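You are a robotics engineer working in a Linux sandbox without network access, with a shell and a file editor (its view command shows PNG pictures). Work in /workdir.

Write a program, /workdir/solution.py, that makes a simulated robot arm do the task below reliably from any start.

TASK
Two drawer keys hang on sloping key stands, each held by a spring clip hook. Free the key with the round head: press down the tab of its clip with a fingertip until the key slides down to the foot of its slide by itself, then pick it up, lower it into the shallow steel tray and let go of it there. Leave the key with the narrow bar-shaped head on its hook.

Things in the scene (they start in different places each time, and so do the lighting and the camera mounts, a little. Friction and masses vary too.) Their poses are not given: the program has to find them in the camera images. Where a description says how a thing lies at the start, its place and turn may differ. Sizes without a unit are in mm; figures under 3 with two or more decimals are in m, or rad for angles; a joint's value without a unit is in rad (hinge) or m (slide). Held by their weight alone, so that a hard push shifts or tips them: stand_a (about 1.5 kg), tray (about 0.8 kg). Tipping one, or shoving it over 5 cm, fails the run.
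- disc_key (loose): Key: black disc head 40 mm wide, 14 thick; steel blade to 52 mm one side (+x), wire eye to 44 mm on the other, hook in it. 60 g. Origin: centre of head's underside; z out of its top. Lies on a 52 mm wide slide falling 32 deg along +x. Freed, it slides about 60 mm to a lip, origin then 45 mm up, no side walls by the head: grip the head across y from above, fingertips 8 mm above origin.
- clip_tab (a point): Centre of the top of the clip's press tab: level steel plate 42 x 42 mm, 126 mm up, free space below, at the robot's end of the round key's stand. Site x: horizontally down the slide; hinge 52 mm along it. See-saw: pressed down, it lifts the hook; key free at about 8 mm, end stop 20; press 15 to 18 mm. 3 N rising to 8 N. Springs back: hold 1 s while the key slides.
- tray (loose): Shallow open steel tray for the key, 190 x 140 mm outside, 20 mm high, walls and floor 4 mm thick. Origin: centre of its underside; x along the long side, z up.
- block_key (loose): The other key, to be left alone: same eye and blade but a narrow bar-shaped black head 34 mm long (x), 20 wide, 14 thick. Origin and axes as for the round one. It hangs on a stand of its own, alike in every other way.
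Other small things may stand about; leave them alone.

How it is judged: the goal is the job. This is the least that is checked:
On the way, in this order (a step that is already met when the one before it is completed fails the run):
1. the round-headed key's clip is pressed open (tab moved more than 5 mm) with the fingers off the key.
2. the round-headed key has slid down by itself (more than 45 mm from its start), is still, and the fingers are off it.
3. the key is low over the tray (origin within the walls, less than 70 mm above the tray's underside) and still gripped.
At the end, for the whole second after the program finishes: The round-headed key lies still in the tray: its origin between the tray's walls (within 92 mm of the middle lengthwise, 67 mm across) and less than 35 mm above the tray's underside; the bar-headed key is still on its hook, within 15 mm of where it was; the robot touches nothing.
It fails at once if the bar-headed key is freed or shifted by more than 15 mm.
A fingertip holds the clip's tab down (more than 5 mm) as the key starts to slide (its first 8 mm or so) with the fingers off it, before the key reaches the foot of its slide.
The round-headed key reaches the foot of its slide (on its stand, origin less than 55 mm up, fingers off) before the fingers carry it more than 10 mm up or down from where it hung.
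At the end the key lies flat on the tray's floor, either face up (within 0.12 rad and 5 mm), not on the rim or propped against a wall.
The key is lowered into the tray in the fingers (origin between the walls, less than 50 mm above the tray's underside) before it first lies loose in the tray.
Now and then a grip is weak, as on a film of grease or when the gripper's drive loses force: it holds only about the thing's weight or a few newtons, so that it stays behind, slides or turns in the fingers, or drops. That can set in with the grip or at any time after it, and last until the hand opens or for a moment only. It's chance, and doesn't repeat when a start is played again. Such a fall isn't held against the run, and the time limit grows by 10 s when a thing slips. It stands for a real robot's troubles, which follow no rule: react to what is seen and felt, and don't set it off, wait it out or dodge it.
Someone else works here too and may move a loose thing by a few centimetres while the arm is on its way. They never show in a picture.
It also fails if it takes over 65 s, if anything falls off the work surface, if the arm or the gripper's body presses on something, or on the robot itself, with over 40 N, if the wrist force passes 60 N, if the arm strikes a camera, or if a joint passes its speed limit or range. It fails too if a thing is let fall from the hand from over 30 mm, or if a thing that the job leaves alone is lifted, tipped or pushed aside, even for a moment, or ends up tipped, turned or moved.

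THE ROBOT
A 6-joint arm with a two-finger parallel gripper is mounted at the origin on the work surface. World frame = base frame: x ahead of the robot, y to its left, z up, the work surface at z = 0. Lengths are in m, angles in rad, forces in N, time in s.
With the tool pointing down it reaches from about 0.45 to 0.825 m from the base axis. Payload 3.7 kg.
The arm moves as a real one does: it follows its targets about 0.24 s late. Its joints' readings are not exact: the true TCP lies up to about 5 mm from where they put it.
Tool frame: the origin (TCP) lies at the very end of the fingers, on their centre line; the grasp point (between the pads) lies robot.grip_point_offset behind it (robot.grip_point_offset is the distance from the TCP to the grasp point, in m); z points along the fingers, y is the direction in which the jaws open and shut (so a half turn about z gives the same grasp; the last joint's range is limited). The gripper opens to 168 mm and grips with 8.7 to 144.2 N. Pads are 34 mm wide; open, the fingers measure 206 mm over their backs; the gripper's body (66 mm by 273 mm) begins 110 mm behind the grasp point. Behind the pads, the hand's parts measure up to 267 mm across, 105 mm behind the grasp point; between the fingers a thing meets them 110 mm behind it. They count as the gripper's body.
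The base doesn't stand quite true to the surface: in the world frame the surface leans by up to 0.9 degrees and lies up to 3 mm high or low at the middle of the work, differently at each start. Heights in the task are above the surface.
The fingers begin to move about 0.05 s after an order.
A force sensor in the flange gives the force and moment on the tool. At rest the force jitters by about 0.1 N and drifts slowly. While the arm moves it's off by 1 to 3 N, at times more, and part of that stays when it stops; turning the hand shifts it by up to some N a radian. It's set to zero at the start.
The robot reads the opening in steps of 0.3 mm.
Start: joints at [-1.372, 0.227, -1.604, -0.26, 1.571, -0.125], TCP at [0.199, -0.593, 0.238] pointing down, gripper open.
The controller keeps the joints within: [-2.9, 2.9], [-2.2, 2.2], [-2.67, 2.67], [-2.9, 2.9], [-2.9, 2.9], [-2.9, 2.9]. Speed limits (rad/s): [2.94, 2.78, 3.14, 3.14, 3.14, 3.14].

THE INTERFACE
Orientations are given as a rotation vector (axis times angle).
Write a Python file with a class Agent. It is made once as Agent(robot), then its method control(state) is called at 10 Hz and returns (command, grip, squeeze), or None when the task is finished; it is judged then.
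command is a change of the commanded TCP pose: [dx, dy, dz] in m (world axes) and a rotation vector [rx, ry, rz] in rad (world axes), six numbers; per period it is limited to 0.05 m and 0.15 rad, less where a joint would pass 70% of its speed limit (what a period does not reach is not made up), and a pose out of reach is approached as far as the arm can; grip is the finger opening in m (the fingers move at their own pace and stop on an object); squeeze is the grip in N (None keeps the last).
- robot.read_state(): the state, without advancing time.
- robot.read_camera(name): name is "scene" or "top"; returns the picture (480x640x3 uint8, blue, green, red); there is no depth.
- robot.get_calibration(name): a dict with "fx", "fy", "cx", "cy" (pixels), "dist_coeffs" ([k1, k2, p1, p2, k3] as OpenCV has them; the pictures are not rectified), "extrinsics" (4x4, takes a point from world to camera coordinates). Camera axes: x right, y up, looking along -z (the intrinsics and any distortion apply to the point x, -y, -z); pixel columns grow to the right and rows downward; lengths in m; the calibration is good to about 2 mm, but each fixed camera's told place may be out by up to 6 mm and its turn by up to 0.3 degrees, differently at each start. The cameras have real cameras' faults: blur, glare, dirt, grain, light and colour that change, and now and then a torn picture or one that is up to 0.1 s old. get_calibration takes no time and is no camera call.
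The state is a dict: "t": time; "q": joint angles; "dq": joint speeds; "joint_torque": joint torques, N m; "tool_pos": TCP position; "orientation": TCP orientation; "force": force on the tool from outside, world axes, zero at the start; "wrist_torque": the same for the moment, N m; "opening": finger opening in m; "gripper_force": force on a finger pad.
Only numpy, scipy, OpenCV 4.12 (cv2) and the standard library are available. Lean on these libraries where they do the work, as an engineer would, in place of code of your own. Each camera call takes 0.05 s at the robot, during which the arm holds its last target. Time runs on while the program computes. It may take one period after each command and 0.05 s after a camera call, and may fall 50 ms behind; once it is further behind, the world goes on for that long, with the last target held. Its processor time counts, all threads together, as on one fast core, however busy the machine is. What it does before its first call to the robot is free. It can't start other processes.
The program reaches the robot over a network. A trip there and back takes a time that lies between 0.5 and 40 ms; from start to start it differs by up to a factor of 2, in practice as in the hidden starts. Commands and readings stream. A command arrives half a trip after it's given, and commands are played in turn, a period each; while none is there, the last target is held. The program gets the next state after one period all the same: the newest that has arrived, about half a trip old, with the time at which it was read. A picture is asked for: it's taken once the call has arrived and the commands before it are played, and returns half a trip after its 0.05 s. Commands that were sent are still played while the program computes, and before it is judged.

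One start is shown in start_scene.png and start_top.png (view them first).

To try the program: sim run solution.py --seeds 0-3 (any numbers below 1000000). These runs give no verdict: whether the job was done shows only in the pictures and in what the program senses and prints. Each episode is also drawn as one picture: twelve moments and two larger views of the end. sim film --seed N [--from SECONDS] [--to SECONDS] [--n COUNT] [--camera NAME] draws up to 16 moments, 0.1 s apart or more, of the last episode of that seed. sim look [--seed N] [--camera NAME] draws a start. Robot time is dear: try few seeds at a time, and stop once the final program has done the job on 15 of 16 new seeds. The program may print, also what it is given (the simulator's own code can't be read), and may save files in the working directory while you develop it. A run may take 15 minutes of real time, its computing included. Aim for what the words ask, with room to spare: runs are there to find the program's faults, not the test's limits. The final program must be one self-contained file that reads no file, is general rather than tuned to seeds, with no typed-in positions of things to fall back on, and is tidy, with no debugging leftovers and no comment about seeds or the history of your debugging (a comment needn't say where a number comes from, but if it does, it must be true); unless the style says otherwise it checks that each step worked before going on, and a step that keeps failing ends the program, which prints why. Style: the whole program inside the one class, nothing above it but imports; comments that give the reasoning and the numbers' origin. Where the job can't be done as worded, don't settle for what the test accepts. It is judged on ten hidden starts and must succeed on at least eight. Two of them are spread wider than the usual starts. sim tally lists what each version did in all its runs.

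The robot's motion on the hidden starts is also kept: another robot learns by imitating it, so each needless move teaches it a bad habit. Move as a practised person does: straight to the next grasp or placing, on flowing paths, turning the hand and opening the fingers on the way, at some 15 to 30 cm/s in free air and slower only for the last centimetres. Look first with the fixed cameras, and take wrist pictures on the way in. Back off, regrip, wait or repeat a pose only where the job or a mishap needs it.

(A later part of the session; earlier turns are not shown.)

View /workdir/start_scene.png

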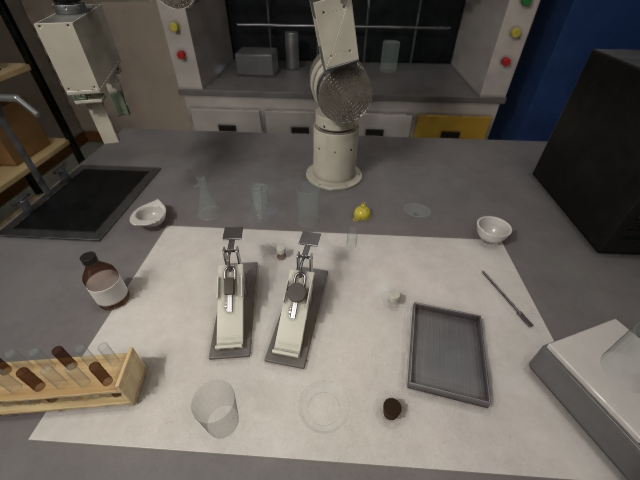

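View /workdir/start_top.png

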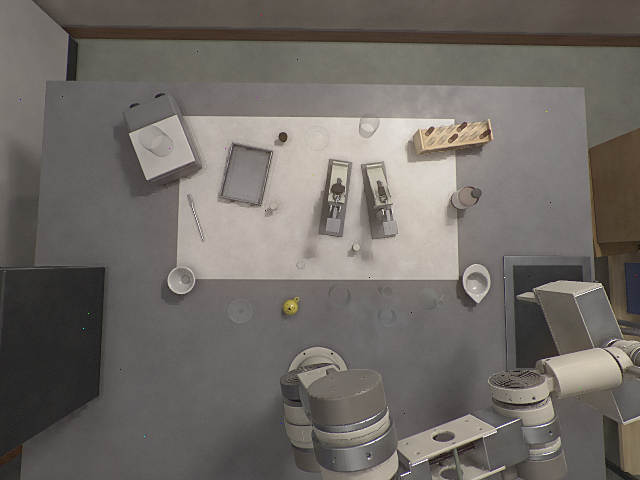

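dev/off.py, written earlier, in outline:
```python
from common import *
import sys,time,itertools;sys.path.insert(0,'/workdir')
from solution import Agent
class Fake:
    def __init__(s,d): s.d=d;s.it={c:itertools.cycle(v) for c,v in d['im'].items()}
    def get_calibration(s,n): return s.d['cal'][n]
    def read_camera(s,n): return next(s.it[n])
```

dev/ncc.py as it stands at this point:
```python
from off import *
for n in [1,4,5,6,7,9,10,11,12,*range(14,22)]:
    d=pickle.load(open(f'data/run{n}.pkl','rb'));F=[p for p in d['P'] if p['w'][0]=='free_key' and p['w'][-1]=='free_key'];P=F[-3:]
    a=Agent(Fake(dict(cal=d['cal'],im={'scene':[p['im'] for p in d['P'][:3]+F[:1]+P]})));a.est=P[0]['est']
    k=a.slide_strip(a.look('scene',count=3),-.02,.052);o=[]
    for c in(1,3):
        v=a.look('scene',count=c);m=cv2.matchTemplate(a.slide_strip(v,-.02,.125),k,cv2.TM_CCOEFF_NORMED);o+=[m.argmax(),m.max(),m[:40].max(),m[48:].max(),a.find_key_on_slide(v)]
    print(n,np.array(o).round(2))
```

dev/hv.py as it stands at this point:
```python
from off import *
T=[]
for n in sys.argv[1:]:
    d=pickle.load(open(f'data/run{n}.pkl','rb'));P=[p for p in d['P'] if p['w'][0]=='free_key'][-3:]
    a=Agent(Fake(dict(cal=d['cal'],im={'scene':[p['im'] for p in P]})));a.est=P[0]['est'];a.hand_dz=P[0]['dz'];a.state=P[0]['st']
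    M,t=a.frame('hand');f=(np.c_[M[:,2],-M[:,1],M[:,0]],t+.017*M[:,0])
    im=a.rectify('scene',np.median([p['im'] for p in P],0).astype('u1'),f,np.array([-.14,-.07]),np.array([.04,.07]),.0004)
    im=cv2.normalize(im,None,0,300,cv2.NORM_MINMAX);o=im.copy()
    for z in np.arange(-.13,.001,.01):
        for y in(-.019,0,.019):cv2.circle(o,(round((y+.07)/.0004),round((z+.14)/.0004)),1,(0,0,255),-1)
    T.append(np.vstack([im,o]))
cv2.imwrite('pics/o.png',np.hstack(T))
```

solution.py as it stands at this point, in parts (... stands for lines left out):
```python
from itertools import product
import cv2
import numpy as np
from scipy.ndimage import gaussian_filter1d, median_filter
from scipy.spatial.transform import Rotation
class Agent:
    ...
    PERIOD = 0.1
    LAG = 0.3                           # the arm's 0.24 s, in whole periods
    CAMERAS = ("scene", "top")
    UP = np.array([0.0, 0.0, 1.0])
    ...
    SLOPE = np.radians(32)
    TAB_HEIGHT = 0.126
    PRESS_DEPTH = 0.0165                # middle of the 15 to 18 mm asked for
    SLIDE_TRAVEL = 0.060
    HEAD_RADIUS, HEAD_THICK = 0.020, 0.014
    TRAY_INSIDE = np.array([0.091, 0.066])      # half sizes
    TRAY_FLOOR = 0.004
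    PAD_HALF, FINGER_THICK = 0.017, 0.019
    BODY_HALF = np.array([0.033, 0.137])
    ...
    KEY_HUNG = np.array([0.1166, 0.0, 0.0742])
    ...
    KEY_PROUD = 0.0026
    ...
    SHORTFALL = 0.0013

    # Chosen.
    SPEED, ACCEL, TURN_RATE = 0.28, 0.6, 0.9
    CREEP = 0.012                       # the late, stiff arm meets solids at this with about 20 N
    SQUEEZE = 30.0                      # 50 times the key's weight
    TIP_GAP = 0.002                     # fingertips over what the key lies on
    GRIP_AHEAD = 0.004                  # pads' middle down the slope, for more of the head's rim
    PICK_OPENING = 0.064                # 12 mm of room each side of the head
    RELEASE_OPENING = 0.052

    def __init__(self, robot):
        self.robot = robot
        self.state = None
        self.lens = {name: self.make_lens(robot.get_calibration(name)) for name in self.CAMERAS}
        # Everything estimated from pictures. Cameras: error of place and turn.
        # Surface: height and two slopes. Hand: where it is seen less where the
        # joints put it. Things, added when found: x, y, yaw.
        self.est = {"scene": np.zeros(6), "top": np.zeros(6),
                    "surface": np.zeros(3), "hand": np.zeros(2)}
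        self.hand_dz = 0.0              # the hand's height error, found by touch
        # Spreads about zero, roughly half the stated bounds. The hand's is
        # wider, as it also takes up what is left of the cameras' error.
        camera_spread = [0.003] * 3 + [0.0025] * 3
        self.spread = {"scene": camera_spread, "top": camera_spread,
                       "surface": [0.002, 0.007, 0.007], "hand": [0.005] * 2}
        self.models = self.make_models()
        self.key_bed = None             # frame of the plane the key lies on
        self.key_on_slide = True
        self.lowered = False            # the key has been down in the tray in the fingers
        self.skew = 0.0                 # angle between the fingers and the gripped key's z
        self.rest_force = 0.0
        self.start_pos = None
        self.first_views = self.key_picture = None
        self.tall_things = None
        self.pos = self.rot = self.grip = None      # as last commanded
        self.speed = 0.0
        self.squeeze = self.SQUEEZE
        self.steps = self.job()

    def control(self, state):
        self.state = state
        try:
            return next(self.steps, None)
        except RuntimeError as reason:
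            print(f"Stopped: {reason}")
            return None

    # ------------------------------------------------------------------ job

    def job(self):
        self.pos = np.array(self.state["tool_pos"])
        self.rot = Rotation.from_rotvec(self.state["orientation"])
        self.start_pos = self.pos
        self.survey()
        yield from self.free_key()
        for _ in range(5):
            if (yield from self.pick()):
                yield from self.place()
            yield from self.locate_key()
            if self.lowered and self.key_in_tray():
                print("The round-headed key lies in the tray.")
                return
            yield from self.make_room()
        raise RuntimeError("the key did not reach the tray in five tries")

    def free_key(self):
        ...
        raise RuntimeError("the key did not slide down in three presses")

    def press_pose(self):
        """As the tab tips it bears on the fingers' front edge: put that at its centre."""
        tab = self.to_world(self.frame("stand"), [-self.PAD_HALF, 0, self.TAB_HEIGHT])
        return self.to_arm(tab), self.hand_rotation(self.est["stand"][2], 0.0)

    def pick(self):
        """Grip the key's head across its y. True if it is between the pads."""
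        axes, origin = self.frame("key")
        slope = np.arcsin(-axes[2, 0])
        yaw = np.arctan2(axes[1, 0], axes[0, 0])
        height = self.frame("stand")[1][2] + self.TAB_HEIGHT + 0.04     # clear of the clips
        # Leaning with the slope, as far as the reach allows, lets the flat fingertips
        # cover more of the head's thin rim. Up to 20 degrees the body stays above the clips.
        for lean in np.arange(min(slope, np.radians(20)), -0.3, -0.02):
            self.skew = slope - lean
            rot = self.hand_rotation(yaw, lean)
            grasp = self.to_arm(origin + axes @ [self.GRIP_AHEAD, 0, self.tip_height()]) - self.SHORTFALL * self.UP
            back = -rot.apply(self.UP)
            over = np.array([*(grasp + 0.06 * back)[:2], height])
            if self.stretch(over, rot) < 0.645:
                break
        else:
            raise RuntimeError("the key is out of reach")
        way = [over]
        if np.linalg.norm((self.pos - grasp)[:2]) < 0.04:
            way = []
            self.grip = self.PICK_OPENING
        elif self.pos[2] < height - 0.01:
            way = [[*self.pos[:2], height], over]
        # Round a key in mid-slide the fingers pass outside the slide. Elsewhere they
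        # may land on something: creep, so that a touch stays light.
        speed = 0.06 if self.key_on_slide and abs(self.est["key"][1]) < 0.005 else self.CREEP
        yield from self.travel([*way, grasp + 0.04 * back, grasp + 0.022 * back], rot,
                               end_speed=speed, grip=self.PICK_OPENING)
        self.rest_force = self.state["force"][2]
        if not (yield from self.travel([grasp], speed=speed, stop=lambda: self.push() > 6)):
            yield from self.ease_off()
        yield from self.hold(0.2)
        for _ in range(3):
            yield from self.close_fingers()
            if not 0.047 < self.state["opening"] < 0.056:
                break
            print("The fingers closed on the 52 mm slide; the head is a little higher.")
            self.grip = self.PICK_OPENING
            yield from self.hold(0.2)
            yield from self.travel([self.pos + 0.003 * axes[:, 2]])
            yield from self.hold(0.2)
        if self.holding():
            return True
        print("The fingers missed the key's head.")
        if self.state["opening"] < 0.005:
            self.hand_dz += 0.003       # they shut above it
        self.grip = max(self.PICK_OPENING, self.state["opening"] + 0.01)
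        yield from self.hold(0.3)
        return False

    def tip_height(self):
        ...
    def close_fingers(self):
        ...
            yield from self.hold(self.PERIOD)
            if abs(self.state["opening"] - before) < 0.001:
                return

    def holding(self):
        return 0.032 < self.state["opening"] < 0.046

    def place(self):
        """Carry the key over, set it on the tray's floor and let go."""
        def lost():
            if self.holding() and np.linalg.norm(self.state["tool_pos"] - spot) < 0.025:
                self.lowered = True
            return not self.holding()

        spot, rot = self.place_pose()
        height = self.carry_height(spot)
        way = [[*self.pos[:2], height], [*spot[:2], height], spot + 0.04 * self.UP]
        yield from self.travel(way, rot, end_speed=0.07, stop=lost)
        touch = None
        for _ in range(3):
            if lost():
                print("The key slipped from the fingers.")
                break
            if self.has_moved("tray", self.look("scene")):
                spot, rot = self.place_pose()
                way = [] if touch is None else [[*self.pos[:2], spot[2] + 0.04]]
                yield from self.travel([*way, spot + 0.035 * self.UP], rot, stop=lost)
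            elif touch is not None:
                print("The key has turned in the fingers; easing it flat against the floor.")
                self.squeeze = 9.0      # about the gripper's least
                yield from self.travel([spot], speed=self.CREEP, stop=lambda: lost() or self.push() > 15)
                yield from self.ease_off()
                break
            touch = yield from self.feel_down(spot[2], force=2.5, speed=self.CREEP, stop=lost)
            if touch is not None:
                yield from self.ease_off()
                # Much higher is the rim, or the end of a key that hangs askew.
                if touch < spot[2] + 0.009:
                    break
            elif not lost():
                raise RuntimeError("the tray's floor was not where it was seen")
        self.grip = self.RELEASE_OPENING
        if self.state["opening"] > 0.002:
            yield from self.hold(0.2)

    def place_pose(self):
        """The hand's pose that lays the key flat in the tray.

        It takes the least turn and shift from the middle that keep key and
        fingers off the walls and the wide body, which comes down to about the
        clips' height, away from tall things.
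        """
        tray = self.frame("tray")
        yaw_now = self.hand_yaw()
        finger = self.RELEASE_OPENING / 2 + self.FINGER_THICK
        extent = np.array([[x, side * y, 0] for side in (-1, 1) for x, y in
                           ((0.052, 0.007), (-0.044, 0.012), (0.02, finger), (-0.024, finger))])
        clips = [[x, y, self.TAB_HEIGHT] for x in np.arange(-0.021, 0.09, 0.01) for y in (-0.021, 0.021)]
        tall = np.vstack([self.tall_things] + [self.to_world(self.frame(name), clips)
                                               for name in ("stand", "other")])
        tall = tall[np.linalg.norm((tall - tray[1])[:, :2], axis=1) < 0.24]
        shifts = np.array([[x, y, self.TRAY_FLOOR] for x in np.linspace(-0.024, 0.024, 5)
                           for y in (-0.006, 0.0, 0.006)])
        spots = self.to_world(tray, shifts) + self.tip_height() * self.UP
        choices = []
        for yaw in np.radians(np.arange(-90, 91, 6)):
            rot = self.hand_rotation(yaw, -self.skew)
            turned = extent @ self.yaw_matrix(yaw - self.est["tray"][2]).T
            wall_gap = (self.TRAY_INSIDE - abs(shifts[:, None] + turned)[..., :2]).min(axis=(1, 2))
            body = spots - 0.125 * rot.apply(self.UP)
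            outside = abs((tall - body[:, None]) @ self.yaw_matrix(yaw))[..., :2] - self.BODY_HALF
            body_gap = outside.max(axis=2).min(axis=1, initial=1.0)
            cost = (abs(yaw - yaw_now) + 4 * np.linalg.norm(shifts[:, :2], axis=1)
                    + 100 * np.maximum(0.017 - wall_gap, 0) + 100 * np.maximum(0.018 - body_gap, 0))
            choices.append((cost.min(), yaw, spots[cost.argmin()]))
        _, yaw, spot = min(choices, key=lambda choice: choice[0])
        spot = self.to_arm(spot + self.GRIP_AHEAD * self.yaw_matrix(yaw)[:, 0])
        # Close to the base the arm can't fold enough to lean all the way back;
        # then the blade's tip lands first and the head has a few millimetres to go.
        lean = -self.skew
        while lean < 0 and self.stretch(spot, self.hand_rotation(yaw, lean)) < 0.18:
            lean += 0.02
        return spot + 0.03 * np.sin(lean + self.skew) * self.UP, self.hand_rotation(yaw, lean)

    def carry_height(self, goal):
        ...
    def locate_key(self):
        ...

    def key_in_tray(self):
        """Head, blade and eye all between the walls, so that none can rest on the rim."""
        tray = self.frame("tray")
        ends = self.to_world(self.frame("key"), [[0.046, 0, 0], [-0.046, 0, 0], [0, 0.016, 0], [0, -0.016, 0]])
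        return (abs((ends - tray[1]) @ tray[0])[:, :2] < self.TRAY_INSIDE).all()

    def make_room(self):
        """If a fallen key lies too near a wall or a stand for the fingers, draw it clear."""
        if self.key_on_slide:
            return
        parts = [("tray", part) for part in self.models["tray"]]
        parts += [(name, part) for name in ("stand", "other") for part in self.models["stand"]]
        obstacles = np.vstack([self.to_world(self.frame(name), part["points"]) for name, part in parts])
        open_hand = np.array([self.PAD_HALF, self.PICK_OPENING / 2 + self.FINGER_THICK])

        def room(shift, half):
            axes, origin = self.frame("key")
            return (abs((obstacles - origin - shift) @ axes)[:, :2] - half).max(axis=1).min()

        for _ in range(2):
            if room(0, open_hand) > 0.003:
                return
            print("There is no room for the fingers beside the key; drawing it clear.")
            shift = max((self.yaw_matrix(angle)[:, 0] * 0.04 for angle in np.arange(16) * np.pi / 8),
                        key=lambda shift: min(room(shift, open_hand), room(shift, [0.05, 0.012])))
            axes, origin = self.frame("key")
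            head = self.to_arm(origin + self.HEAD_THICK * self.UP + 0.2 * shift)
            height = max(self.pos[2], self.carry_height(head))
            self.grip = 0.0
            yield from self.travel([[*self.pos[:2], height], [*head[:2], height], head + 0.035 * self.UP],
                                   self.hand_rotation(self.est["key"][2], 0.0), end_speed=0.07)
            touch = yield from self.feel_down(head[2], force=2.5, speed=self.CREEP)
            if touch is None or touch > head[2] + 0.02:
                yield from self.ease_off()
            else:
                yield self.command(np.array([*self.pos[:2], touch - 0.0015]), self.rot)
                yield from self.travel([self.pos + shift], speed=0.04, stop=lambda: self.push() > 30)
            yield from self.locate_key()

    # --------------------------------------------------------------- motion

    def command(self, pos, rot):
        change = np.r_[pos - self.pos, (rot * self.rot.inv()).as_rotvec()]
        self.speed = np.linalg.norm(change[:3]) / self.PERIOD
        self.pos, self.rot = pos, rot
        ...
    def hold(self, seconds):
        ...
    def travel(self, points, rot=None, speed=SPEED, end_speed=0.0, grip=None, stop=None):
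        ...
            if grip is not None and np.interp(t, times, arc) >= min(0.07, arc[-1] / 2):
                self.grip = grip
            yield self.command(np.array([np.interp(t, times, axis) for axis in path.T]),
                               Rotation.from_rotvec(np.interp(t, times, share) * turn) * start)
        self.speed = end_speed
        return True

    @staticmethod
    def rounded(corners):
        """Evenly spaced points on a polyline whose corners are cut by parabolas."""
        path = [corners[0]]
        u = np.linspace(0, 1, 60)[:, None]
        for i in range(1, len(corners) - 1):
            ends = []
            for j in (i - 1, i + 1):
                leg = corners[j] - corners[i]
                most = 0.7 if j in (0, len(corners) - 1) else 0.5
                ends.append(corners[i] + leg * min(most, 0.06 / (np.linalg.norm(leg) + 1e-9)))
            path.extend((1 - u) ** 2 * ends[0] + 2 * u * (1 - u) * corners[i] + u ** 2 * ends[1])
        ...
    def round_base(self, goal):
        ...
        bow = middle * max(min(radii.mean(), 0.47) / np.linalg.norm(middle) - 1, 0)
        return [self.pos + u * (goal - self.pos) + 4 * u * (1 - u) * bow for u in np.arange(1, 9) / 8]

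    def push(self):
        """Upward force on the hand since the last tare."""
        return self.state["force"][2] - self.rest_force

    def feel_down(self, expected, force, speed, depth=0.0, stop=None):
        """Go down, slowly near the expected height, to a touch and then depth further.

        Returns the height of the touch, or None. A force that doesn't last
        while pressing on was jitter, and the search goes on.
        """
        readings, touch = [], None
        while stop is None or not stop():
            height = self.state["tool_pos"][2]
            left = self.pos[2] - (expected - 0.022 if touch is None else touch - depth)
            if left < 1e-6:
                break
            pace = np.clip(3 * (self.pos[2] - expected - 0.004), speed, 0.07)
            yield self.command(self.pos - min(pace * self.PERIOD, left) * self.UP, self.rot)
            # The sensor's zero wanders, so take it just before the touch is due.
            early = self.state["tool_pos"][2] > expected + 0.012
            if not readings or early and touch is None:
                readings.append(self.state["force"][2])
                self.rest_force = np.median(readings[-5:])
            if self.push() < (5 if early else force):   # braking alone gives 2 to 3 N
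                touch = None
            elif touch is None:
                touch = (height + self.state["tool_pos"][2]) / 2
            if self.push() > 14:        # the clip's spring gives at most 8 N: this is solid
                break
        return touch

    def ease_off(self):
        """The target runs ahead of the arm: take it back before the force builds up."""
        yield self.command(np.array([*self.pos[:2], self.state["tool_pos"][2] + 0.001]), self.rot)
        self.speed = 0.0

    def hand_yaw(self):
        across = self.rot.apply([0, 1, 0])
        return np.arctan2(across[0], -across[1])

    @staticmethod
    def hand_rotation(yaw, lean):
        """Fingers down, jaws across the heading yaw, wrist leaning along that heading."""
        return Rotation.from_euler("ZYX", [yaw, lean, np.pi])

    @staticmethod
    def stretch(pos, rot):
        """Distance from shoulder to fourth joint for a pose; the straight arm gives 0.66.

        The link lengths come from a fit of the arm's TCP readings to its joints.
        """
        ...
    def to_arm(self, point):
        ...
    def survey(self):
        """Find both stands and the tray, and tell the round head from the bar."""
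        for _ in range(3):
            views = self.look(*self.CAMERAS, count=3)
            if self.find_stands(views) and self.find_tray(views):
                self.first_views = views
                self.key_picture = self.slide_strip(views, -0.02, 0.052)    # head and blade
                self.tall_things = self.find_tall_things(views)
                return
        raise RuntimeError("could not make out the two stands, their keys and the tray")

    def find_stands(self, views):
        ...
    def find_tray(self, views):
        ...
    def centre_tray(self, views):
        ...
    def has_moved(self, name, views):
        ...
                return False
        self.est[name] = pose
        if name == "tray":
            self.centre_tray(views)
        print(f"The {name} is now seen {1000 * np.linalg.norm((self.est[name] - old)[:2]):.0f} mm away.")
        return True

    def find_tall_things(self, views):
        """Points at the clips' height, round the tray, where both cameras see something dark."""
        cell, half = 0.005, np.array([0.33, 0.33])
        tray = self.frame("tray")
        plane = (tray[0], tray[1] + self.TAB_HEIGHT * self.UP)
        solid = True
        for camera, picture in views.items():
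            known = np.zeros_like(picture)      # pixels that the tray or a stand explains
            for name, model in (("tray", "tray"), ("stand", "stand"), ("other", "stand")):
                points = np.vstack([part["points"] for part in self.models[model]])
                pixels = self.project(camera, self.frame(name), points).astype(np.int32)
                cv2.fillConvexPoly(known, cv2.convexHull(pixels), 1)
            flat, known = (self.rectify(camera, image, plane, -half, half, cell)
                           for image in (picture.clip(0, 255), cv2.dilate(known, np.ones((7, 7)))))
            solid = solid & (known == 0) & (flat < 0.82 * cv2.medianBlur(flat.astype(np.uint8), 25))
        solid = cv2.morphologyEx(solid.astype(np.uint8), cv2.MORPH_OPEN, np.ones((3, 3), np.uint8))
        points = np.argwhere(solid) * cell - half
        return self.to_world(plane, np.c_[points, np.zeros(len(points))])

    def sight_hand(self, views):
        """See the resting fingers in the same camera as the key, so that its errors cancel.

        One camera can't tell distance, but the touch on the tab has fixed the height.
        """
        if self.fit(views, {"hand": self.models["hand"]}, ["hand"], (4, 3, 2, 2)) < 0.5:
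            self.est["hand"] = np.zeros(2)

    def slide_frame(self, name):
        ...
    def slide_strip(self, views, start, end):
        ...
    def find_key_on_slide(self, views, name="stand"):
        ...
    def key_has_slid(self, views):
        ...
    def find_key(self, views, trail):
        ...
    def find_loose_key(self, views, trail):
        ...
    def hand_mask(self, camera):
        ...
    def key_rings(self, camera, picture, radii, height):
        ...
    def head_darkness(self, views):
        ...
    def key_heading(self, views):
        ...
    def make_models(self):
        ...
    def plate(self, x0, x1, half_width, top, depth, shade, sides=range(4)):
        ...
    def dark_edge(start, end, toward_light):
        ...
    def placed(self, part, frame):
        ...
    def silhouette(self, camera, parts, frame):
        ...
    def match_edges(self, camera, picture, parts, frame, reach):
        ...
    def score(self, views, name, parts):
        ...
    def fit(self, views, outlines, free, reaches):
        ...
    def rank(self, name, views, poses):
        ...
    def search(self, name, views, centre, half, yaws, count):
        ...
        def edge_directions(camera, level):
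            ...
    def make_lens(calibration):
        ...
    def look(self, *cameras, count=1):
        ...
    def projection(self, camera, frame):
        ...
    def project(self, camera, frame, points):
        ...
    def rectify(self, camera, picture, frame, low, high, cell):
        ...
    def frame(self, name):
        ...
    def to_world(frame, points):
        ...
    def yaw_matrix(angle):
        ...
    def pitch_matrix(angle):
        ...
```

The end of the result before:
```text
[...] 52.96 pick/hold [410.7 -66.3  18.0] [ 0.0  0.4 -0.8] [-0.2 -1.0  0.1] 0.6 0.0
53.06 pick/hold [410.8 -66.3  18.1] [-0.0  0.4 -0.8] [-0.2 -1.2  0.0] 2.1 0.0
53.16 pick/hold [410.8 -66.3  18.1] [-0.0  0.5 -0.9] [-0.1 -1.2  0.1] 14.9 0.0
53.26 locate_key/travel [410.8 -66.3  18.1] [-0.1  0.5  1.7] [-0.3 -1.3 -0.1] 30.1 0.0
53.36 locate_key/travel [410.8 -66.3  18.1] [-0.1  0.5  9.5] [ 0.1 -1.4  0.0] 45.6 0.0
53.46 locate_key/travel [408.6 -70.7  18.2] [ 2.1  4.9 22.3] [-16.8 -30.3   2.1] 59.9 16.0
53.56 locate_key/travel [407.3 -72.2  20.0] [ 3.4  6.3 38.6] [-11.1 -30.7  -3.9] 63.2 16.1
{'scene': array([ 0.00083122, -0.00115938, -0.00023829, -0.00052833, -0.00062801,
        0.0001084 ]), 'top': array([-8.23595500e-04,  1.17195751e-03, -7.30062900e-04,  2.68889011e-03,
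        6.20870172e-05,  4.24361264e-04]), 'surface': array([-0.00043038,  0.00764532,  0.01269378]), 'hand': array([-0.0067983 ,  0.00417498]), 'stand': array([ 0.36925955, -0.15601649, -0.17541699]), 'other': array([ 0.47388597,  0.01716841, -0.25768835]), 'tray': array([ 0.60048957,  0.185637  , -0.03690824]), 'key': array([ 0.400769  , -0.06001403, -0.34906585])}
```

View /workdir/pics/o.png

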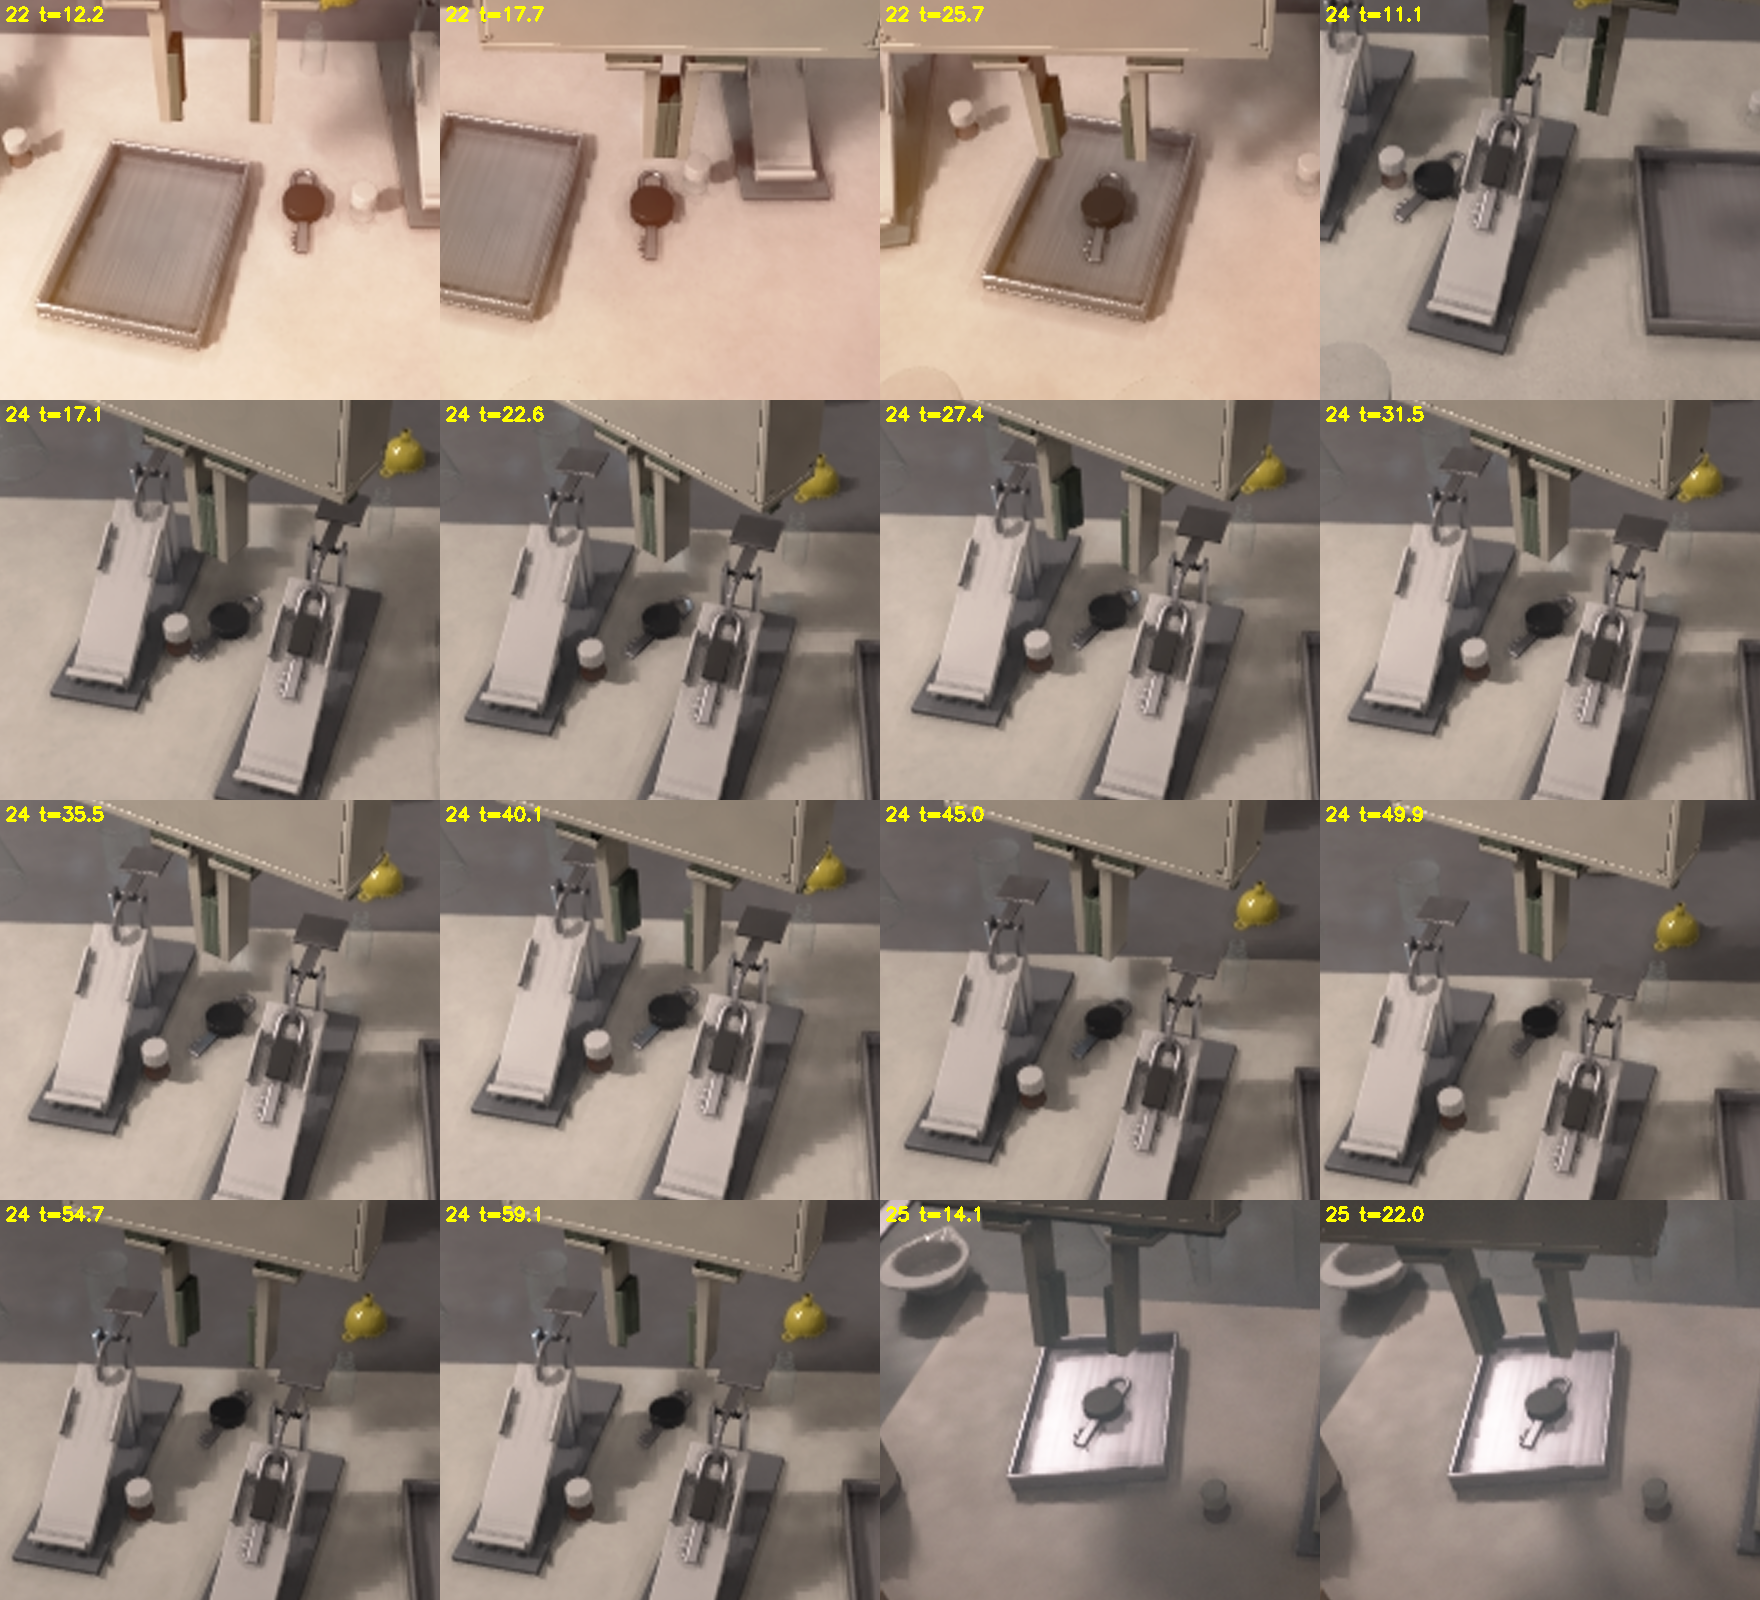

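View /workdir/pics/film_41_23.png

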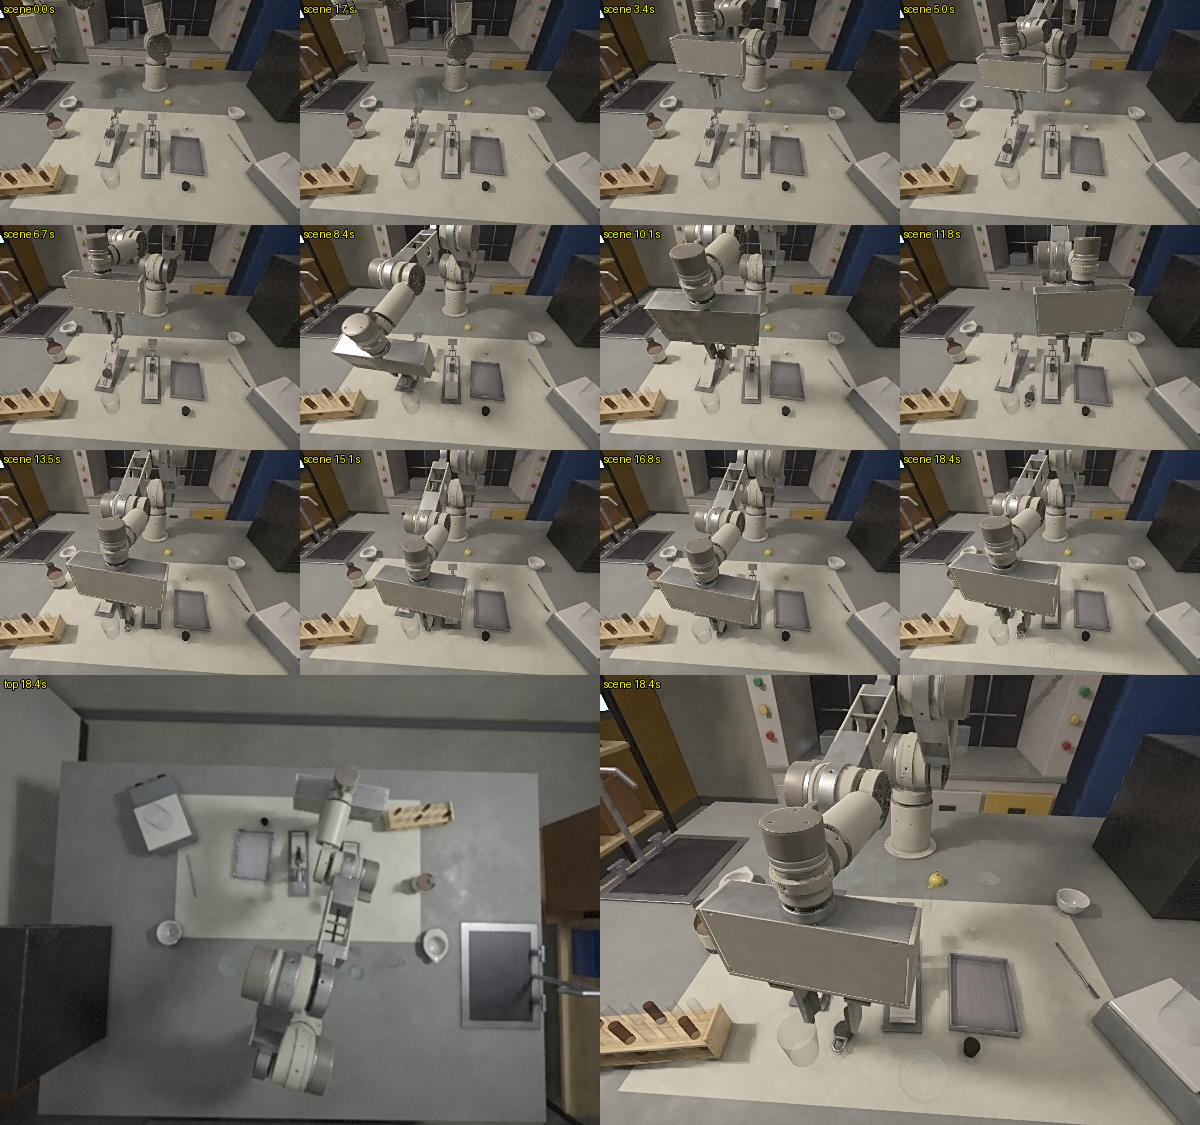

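```bash
cd /workdir; python3 - <<'E'
s=open('solution.py').read()
def sub(a,b,new):
    global s
    i=s.index(a);j=s.index(b,i);s=s[:i]+new+s[j:]
def rep(a,b,n=1):
    global s
    assert s.count(a)==n,a
    s=s.replace(a,b)
rep('''            if (yield from self.pick()):''','''            if (yield from self.pick_from_slide() if self.key_on_slide else self.pick_fallen()):''')
rep('            yield from self.make_room()\n','')
sub('    def make_room','    # -------------------------------------------------------------','')
sub('    def pick(self)','    def place(self)','''    def pick_from_slide(self):
        """Grip the key's head across the slide. True if it is between the pads."""
        axes, origin = self.frame("key")
        slope = np.arcsin(-axes[2, 0])
        yaw = np.arctan2(axes[1, 0], axes[0, 0])
        self.span, self.twist = 2 * self.HEAD_RADIUS, 0.0
        # Leaning with the slope, as far as the reach allows, lets the flat fingertips
        # cover more of the head's thin rim. Up to 20 degrees the body stays above the clips.
        for lean in np.arange(np.radians(20), -0.02, -0.02):
            self.skew = slope - lean
            rot = self.hand_rotation(yaw, lean)
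            grasp = self.to_arm(origin + axes @ [self.GRIP_AHEAD, 0, self.tip_height()]) - self.SHORTFALL * self.UP
            back = -rot.apply(self.UP)
            over = np.array([*(grasp + 0.06 * back)[:2], self.CLEAR_HEIGHT])
            if self.stretch(over, rot) < 0.645:
                break
        else:
            raise RuntimeError("the key is out of reach")
        opening = self.span + 0.024     # wider than the 52 mm slide, so nothing to land on
        yield from self.reach_to(over, grasp + 0.025 * back, rot, opening, 0.06)
        self.rest_force = self.state["force"][2]
        # Round a key that is off the slide's middle a finger may land on the slide after all.
        speed = 0.06 if abs(self.est["key"][1]) < 0.005 else self.CREEP
        if not (yield from self.travel([grasp], speed=speed, stop=lambda: self.push() > 6)):
            yield from self.ease_off()
        yield from self.hold(0.2)
        for _ in range(3):
            width = yield from self.close_fingers(opening)
            if self.holding():
                return True
            if not 0.047 < width < 0.056:
                break
            print("That was the slide; the head is a little higher.")
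            yield from self.travel([self.pos + 0.003 * axes[:, 2]])
            yield from self.hold(0.2)
        if width < 0.005:
            self.hand_dz += 0.003       # they shut above the head: go lower next time
        return False

    def pick_fallen(self):
        """Grip a key that lies flat, on the bench or in the tray. True if it is between the pads."""
        origin = self.frame("key")[1]
        bed = self.to_arm(origin)
        self.skew = 0.0
        self.span, self.twist, opening = self.choose_grasp()
        rot = self.hand_rotation(self.est["key"][2] + self.twist, 0.0)
        over = np.array([*bed[:2], self.CLEAR_HEIGHT])
        if self.stretch(over, rot) > 0.65 or self.stretch(bed, rot) < 0.16:
            raise RuntimeError("the key has fallen out of reach")
        # Glass barely shows in the pictures, so feel the way from above the small things.
        yield from self.reach_to(over, bed + 0.085 * self.UP, rot, opening, 0.025)
        touch = yield from self.feel_down(bed[2], force=2.5, speed=self.CREEP, fastest=0.025)
        if touch is None:
            raise RuntimeError("found no surface under the fallen key")
        yield from self.ease_off(self.TIP_GAP)
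        if touch > bed[2] + 0.009:
            print("The hand met something beside the key.")
            reach = (opening + self.FINGER_THICK) / 2
            self.blocked.extend(origin + rot.apply([[0, reach, 0], [0, -reach, 0]]))
            return False
        yield from self.hold(0.2)
        yield from self.close_fingers(opening)
        return self.holding()

    def choose_grasp(self):
        """Span, turn from the key's heading and opening of the grasp that has room.

        Across the head is best, and being round it allows some turn before a
        pad meets the eye. Beside a wall or between the stands only a grasp from
        end to end fits.
        """
        origin, heading = self.frame("key")[1], self.est["key"][2]
        slides = [self.to_world(self.frame(name), self.models["stand"][1]["points"]) for name in ("stand", "other")]
        walls = [self.to_world(self.frame("tray"), part["points"]) for part in self.models["tray"]]
        tall = self.tall_points()
        solid = np.vstack([*slides, *walls, tall, *self.blocked])
        clutter = self.find_clutter(origin)
        choices = []
        for degrees in range(-210, 211, 10):
            askew = abs((degrees + 45) % 90 - 45)
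            endwise = (degrees + 45) % 180 >= 90
            yaw = heading + np.radians(degrees)
            if askew > (10 if endwise else 20) or not self.wrist_allows(origin, yaw):
                continue
            # Which end is the 52 mm blade and which the 44 mm eye isn't known.
            span, opening = (0.096, 0.116) if endwise else (0.040, 0.054)
            fingers = [self.PAD_HALF, opening / 2 + self.FINGER_THICK]
            cost = (0.2 * abs(yaw - self.hand_yaw()) + 0.015 * askew + 0.3 * endwise
                    + 200 * max(0.005 - self.gap(solid, origin, yaw, fingers), 0)
                    + 200 * max(0.010 - self.gap(tall, origin, yaw, self.BODY_HALF), 0)
                    + 60 * max(0.003 - self.gap(clutter, origin, yaw, fingers), 0))
            choices.append((cost, span, np.radians(degrees), opening))
        return min(choices)[1:]

    def gap(self, points, centre, yaw, half):
        """Seen from above, the room between a rectangle and the nearest point; negative if inside."""
        return (abs((points - centre) @ self.yaw_matrix(yaw))[:, :2] - half).max(axis=1).min(initial=1.0)

    def tall_points(self):
        """What reaches up to the gripper's body when the fingers are down: the clips and the like."""
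        clip = list(product(np.arange(-0.021, 0.09, 0.01), (-0.021, 0.021), [self.TAB_HEIGHT]))
        return np.vstack([self.tall_things] + [self.to_world(self.frame(name), clip) for name in ("stand", "other")])

    def reach_to(self, over, goal, rot, opening, end_speed):
        """Go to a goal above the key, by way of the point over it unless already there."""
        way = [over, goal]
        if np.linalg.norm((self.pos - goal)[:2]) < 0.04 and (rot * self.rot.inv()).magnitude() < 0.5:
            way = [goal]
            self.grip = opening
        elif self.pos[2] < over[2] - 0.01:
            way.insert(0, [*self.pos[:2], over[2]])
        yield from self.travel(way, rot, end_speed=end_speed, grip=opening)

    def tip_height(self):
        """TCP over the key's underside that leaves TIP_GAP under the fingers' low edge."""
        return self.TIP_GAP + self.PAD_HALF * np.sin(self.skew)

    def close_fingers(self, opening):
        """Close and return the width reached; if that isn't the key, go back to the opening."""
        self.grip, self.squeeze = 0.0, self.SQUEEZE
        yield from self.hold(0.2)
        for _ in range(10):
            width = self.state["opening"]
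            yield from self.hold(self.PERIOD)
            if abs(self.state["opening"] - width) < 0.001:
                break
        if not self.holding():
            print(f"The fingers closed to {1000 * width:.0f} mm, which is not the key.")
            self.grip = opening
            yield from self.hold(0.1 + (opening - width) / 0.15)    # they open at 0.15 m/s
        return width

    def holding(self):
        return abs(self.state["opening"] - self.span) < 0.0065

''')
sub('''        yaw_now = self.hand_yaw()
''','''        _, yaw, spot = min(''','''        key = np.array([[0.052, 0.007, 0], [0.052, -0.007, 0], [-0.044, 0.012, 0], [-0.044, -0.012, 0]])
        finger = (self.span + self.RELEASE_ROOM) / 2 + self.FINGER_THICK
        extent = np.vstack([key @ self.yaw_matrix(self.twist), *product((-0.022, 0.022), (-finger, finger), [0])])
        tall = self.tall_points()
        choices = []
        for yaw in self.hand_yaw() + np.radians(np.arange(-96, 97, 6)):
            if not self.wrist_allows(tray[1], yaw):
                continue
            turned = extent @ self.yaw_matrix(yaw - self.est["tray"][2]).T
            to_body = self.hand_rotation(yaw, -self.skew).apply([0, 0, -0.125])
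            for shift in product(np.linspace(-0.024, 0.024, 5), (-0.006, 0.0, 0.006), [self.TRAY_FLOOR]):
                spot = self.to_world(tray, shift) + self.tip_height() * self.UP
                wall_gap = (self.TRAY_INSIDE - abs(turned + shift)[:, :2]).min()
                body_gap = self.gap(tall, spot + to_body, yaw, self.BODY_HALF)
                cost = (abs(yaw - yaw_now) + 4 * np.hypot(*shift[:2])
                        + 100 * max(0.017 - wall_gap, 0) + 100 * max(0.018 - body_gap, 0))
                choices.append((cost, yaw, spot))
''')
rep('''        choices = []
        for yaw in self.hand_yaw() +''','''        yaw_now, choices = self.hand_yaw(), []
        for yaw in yaw_now +''')
rep('''        self.grip = self.RELEASE_OPENING
        if self.state["opening"] > 0.002:
            yield from self.hold(0.2)
''','''        self.grip = self.span + self.RELEASE_ROOM
        if self.holding():
            yield from self.hold(0.2)
''')
sub('    PICK_OPENING','\n    def __init__','''    RELEASE_ROOM = 0.012                # opening beyond the key's width to let go
    CLEAR_HEIGHT = 0.170                # fingertips well over the clips
''')
rep('''        self.skew = 0.0                 # angle between the fingers and the gripped key's z
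''','''        # The grasp: width held, the fingers' angle to the key's z, the hand's turn from its x.
        self.span, self.skew, self.twist = 2 * self.HEAD_RADIUS, 0.0, 0.0
        self.blocked = []               # where the fingers have met something unseen
''')
rep('depth=0.0, stop=None):','depth=0.0, fastest=0.07, stop=None):')
rep('speed, 0.07)\n            yield','speed, fastest)\n            yield')
rep('def ease_off(self):','def ease_off(self, rise=0.001):')
rep('self.state["tool_pos"][2] + 0.001]','self.state["tool_pos"][2] + rise]')
rep('''    def hand_yaw(self):''','''    @staticmethod
    def wrist_allows(pos, yaw):
        """With the fingers down the last joint, good for 2.9 rad, takes up about this difference."""
        return abs(np.arctan2(pos[1], pos[0]) - yaw) < 2.4

    def hand_yaw(self):''')
sub('    def find_tall_things','    def sight_hand','''    def known_mask(self, camera):
        """The pixels that the tray and the stands cover."""
        mask = np.zeros((480, 640), np.uint8)
        for name, model in (("tray", "tray"), ("stand", "stand"), ("other", "stand")):
            points = np.vstack([part["points"] for part in self.models[model]])
            pixels = self.project(camera, self.frame(name), points).astype(np.int32)
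            cv2.fillConvexPoly(mask, cv2.convexHull(pixels), 255)
        return cv2.dilate(mask, np.ones((7, 7)))

    def find_tall_things(self):
        """Points at the clips' height, round the tray, where both cameras see something dark."""
        cell, half = 0.005, np.array([0.33, 0.33])
        plane = (np.eye(3), self.frame("tray")[1] + self.TAB_HEIGHT * self.UP)
        solid = True
        for camera, picture in self.first_views.items():
            flat, known = (self.rectify(camera, image, plane, -half, half, cell)
                           for image in (picture.clip(0, 255), self.first_masks[camera]))
            solid = solid & (known == 0) & (flat < 0.82 * cv2.medianBlur(flat.astype(np.uint8), 25))
        solid = cv2.morphologyEx(solid.astype(np.uint8), cv2.MORPH_OPEN, np.ones((3, 3), np.uint8))
        return plane[1] + (np.argwhere(solid) * cell - half) @ np.eye(2, 3)

    def find_clutter(self, centre):
        """Points a few centimetres up, near a place, where both first pictures show an edge."""
        cell, half = 0.003, np.array([0.12, 0.12])
        points = []
        for height in (0.03, 0.045, 0.06, 0.075):
            plane = (np.eye(3), centre + height * self.UP)
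            solid = True
            for camera, picture in self.first_views.items():
                flat, known = (self.rectify(camera, image, plane, -half, half, cell)
                               for image in (picture, self.first_masks[camera]))
                slope = np.hypot(*np.gradient(cv2.GaussianBlur(np.log(flat + 12), (0, 0), 0.7)))
                edge = slope > max(4 * np.percentile(slope, 25), 0.015)
                # What a stand hides from the scene camera, the top camera must tell alone.
                solid = solid & (edge & (known == 0) if camera == "top" else edge | (known > 0))
            _, labels, stats, _ = cv2.connectedComponentsWithStats(solid.astype(np.uint8))
            solid &= stats[labels, cv2.CC_STAT_AREA] >= 10      # smaller specks are grain
            points.append(plane[1] + (np.argwhere(solid) * cell - half) @ np.eye(2, 3))
        return np.vstack(points)

''')
rep('''                self.tall_things = self.find_tall_things(views)
''','''                self.first_masks = {camera: self.known_mask(camera) for camera in views}
                self.tall_things = self.find_tall_things()
''')
rep('self.first_views = self.key_picture = None','self.first_views = self.first_masks = self.key_picture = None')
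open('solution.py','w').write(s)
E
cat > dev/cl.py <<'E'
from off import *
T=[]
for n in [4,5,6,7,10,14,16,19,22,24,25,26]:
    d=pickle.load(open(f'data/run{n}.pkl','rb'));im={c:[p['im'] for p in d['P'][:6] if p['c']==c] for c in('scene','top')}
    a=Agent(Fake(dict(cal=d['cal'],im=im)));a.survey();o=cv2.resize(im['top'][0][100:280,190:490],None,fx=2,fy=2)
    a.rot=a.hand_rotation(0,0);t=time.time();a.place_pose();t=time.time()-t
    C=np.vstack([a.find_clutter(np.array([x,y,0])) for x in(.5,.74) for y in(-.24,0,.24)])
    for P,col in((C,(0,0,255)),(a.tall_things,(255,0,0))):
        for u in a.project('top',(np.eye(3),np.zeros(3)),P):cv2.circle(o,tuple(((u-[190,100])*2+1).astype(int)),0,col,-1)
    T.append(o)
print(t);cv2.imwrite('pics/o.png',np.vstack([np.hstack(T[i:i+3]) for i in range(0,12,3)]))
E
python3 dev/cl.py
```

View /workdir/pics/o.png

```text
0.020410537719726562
```

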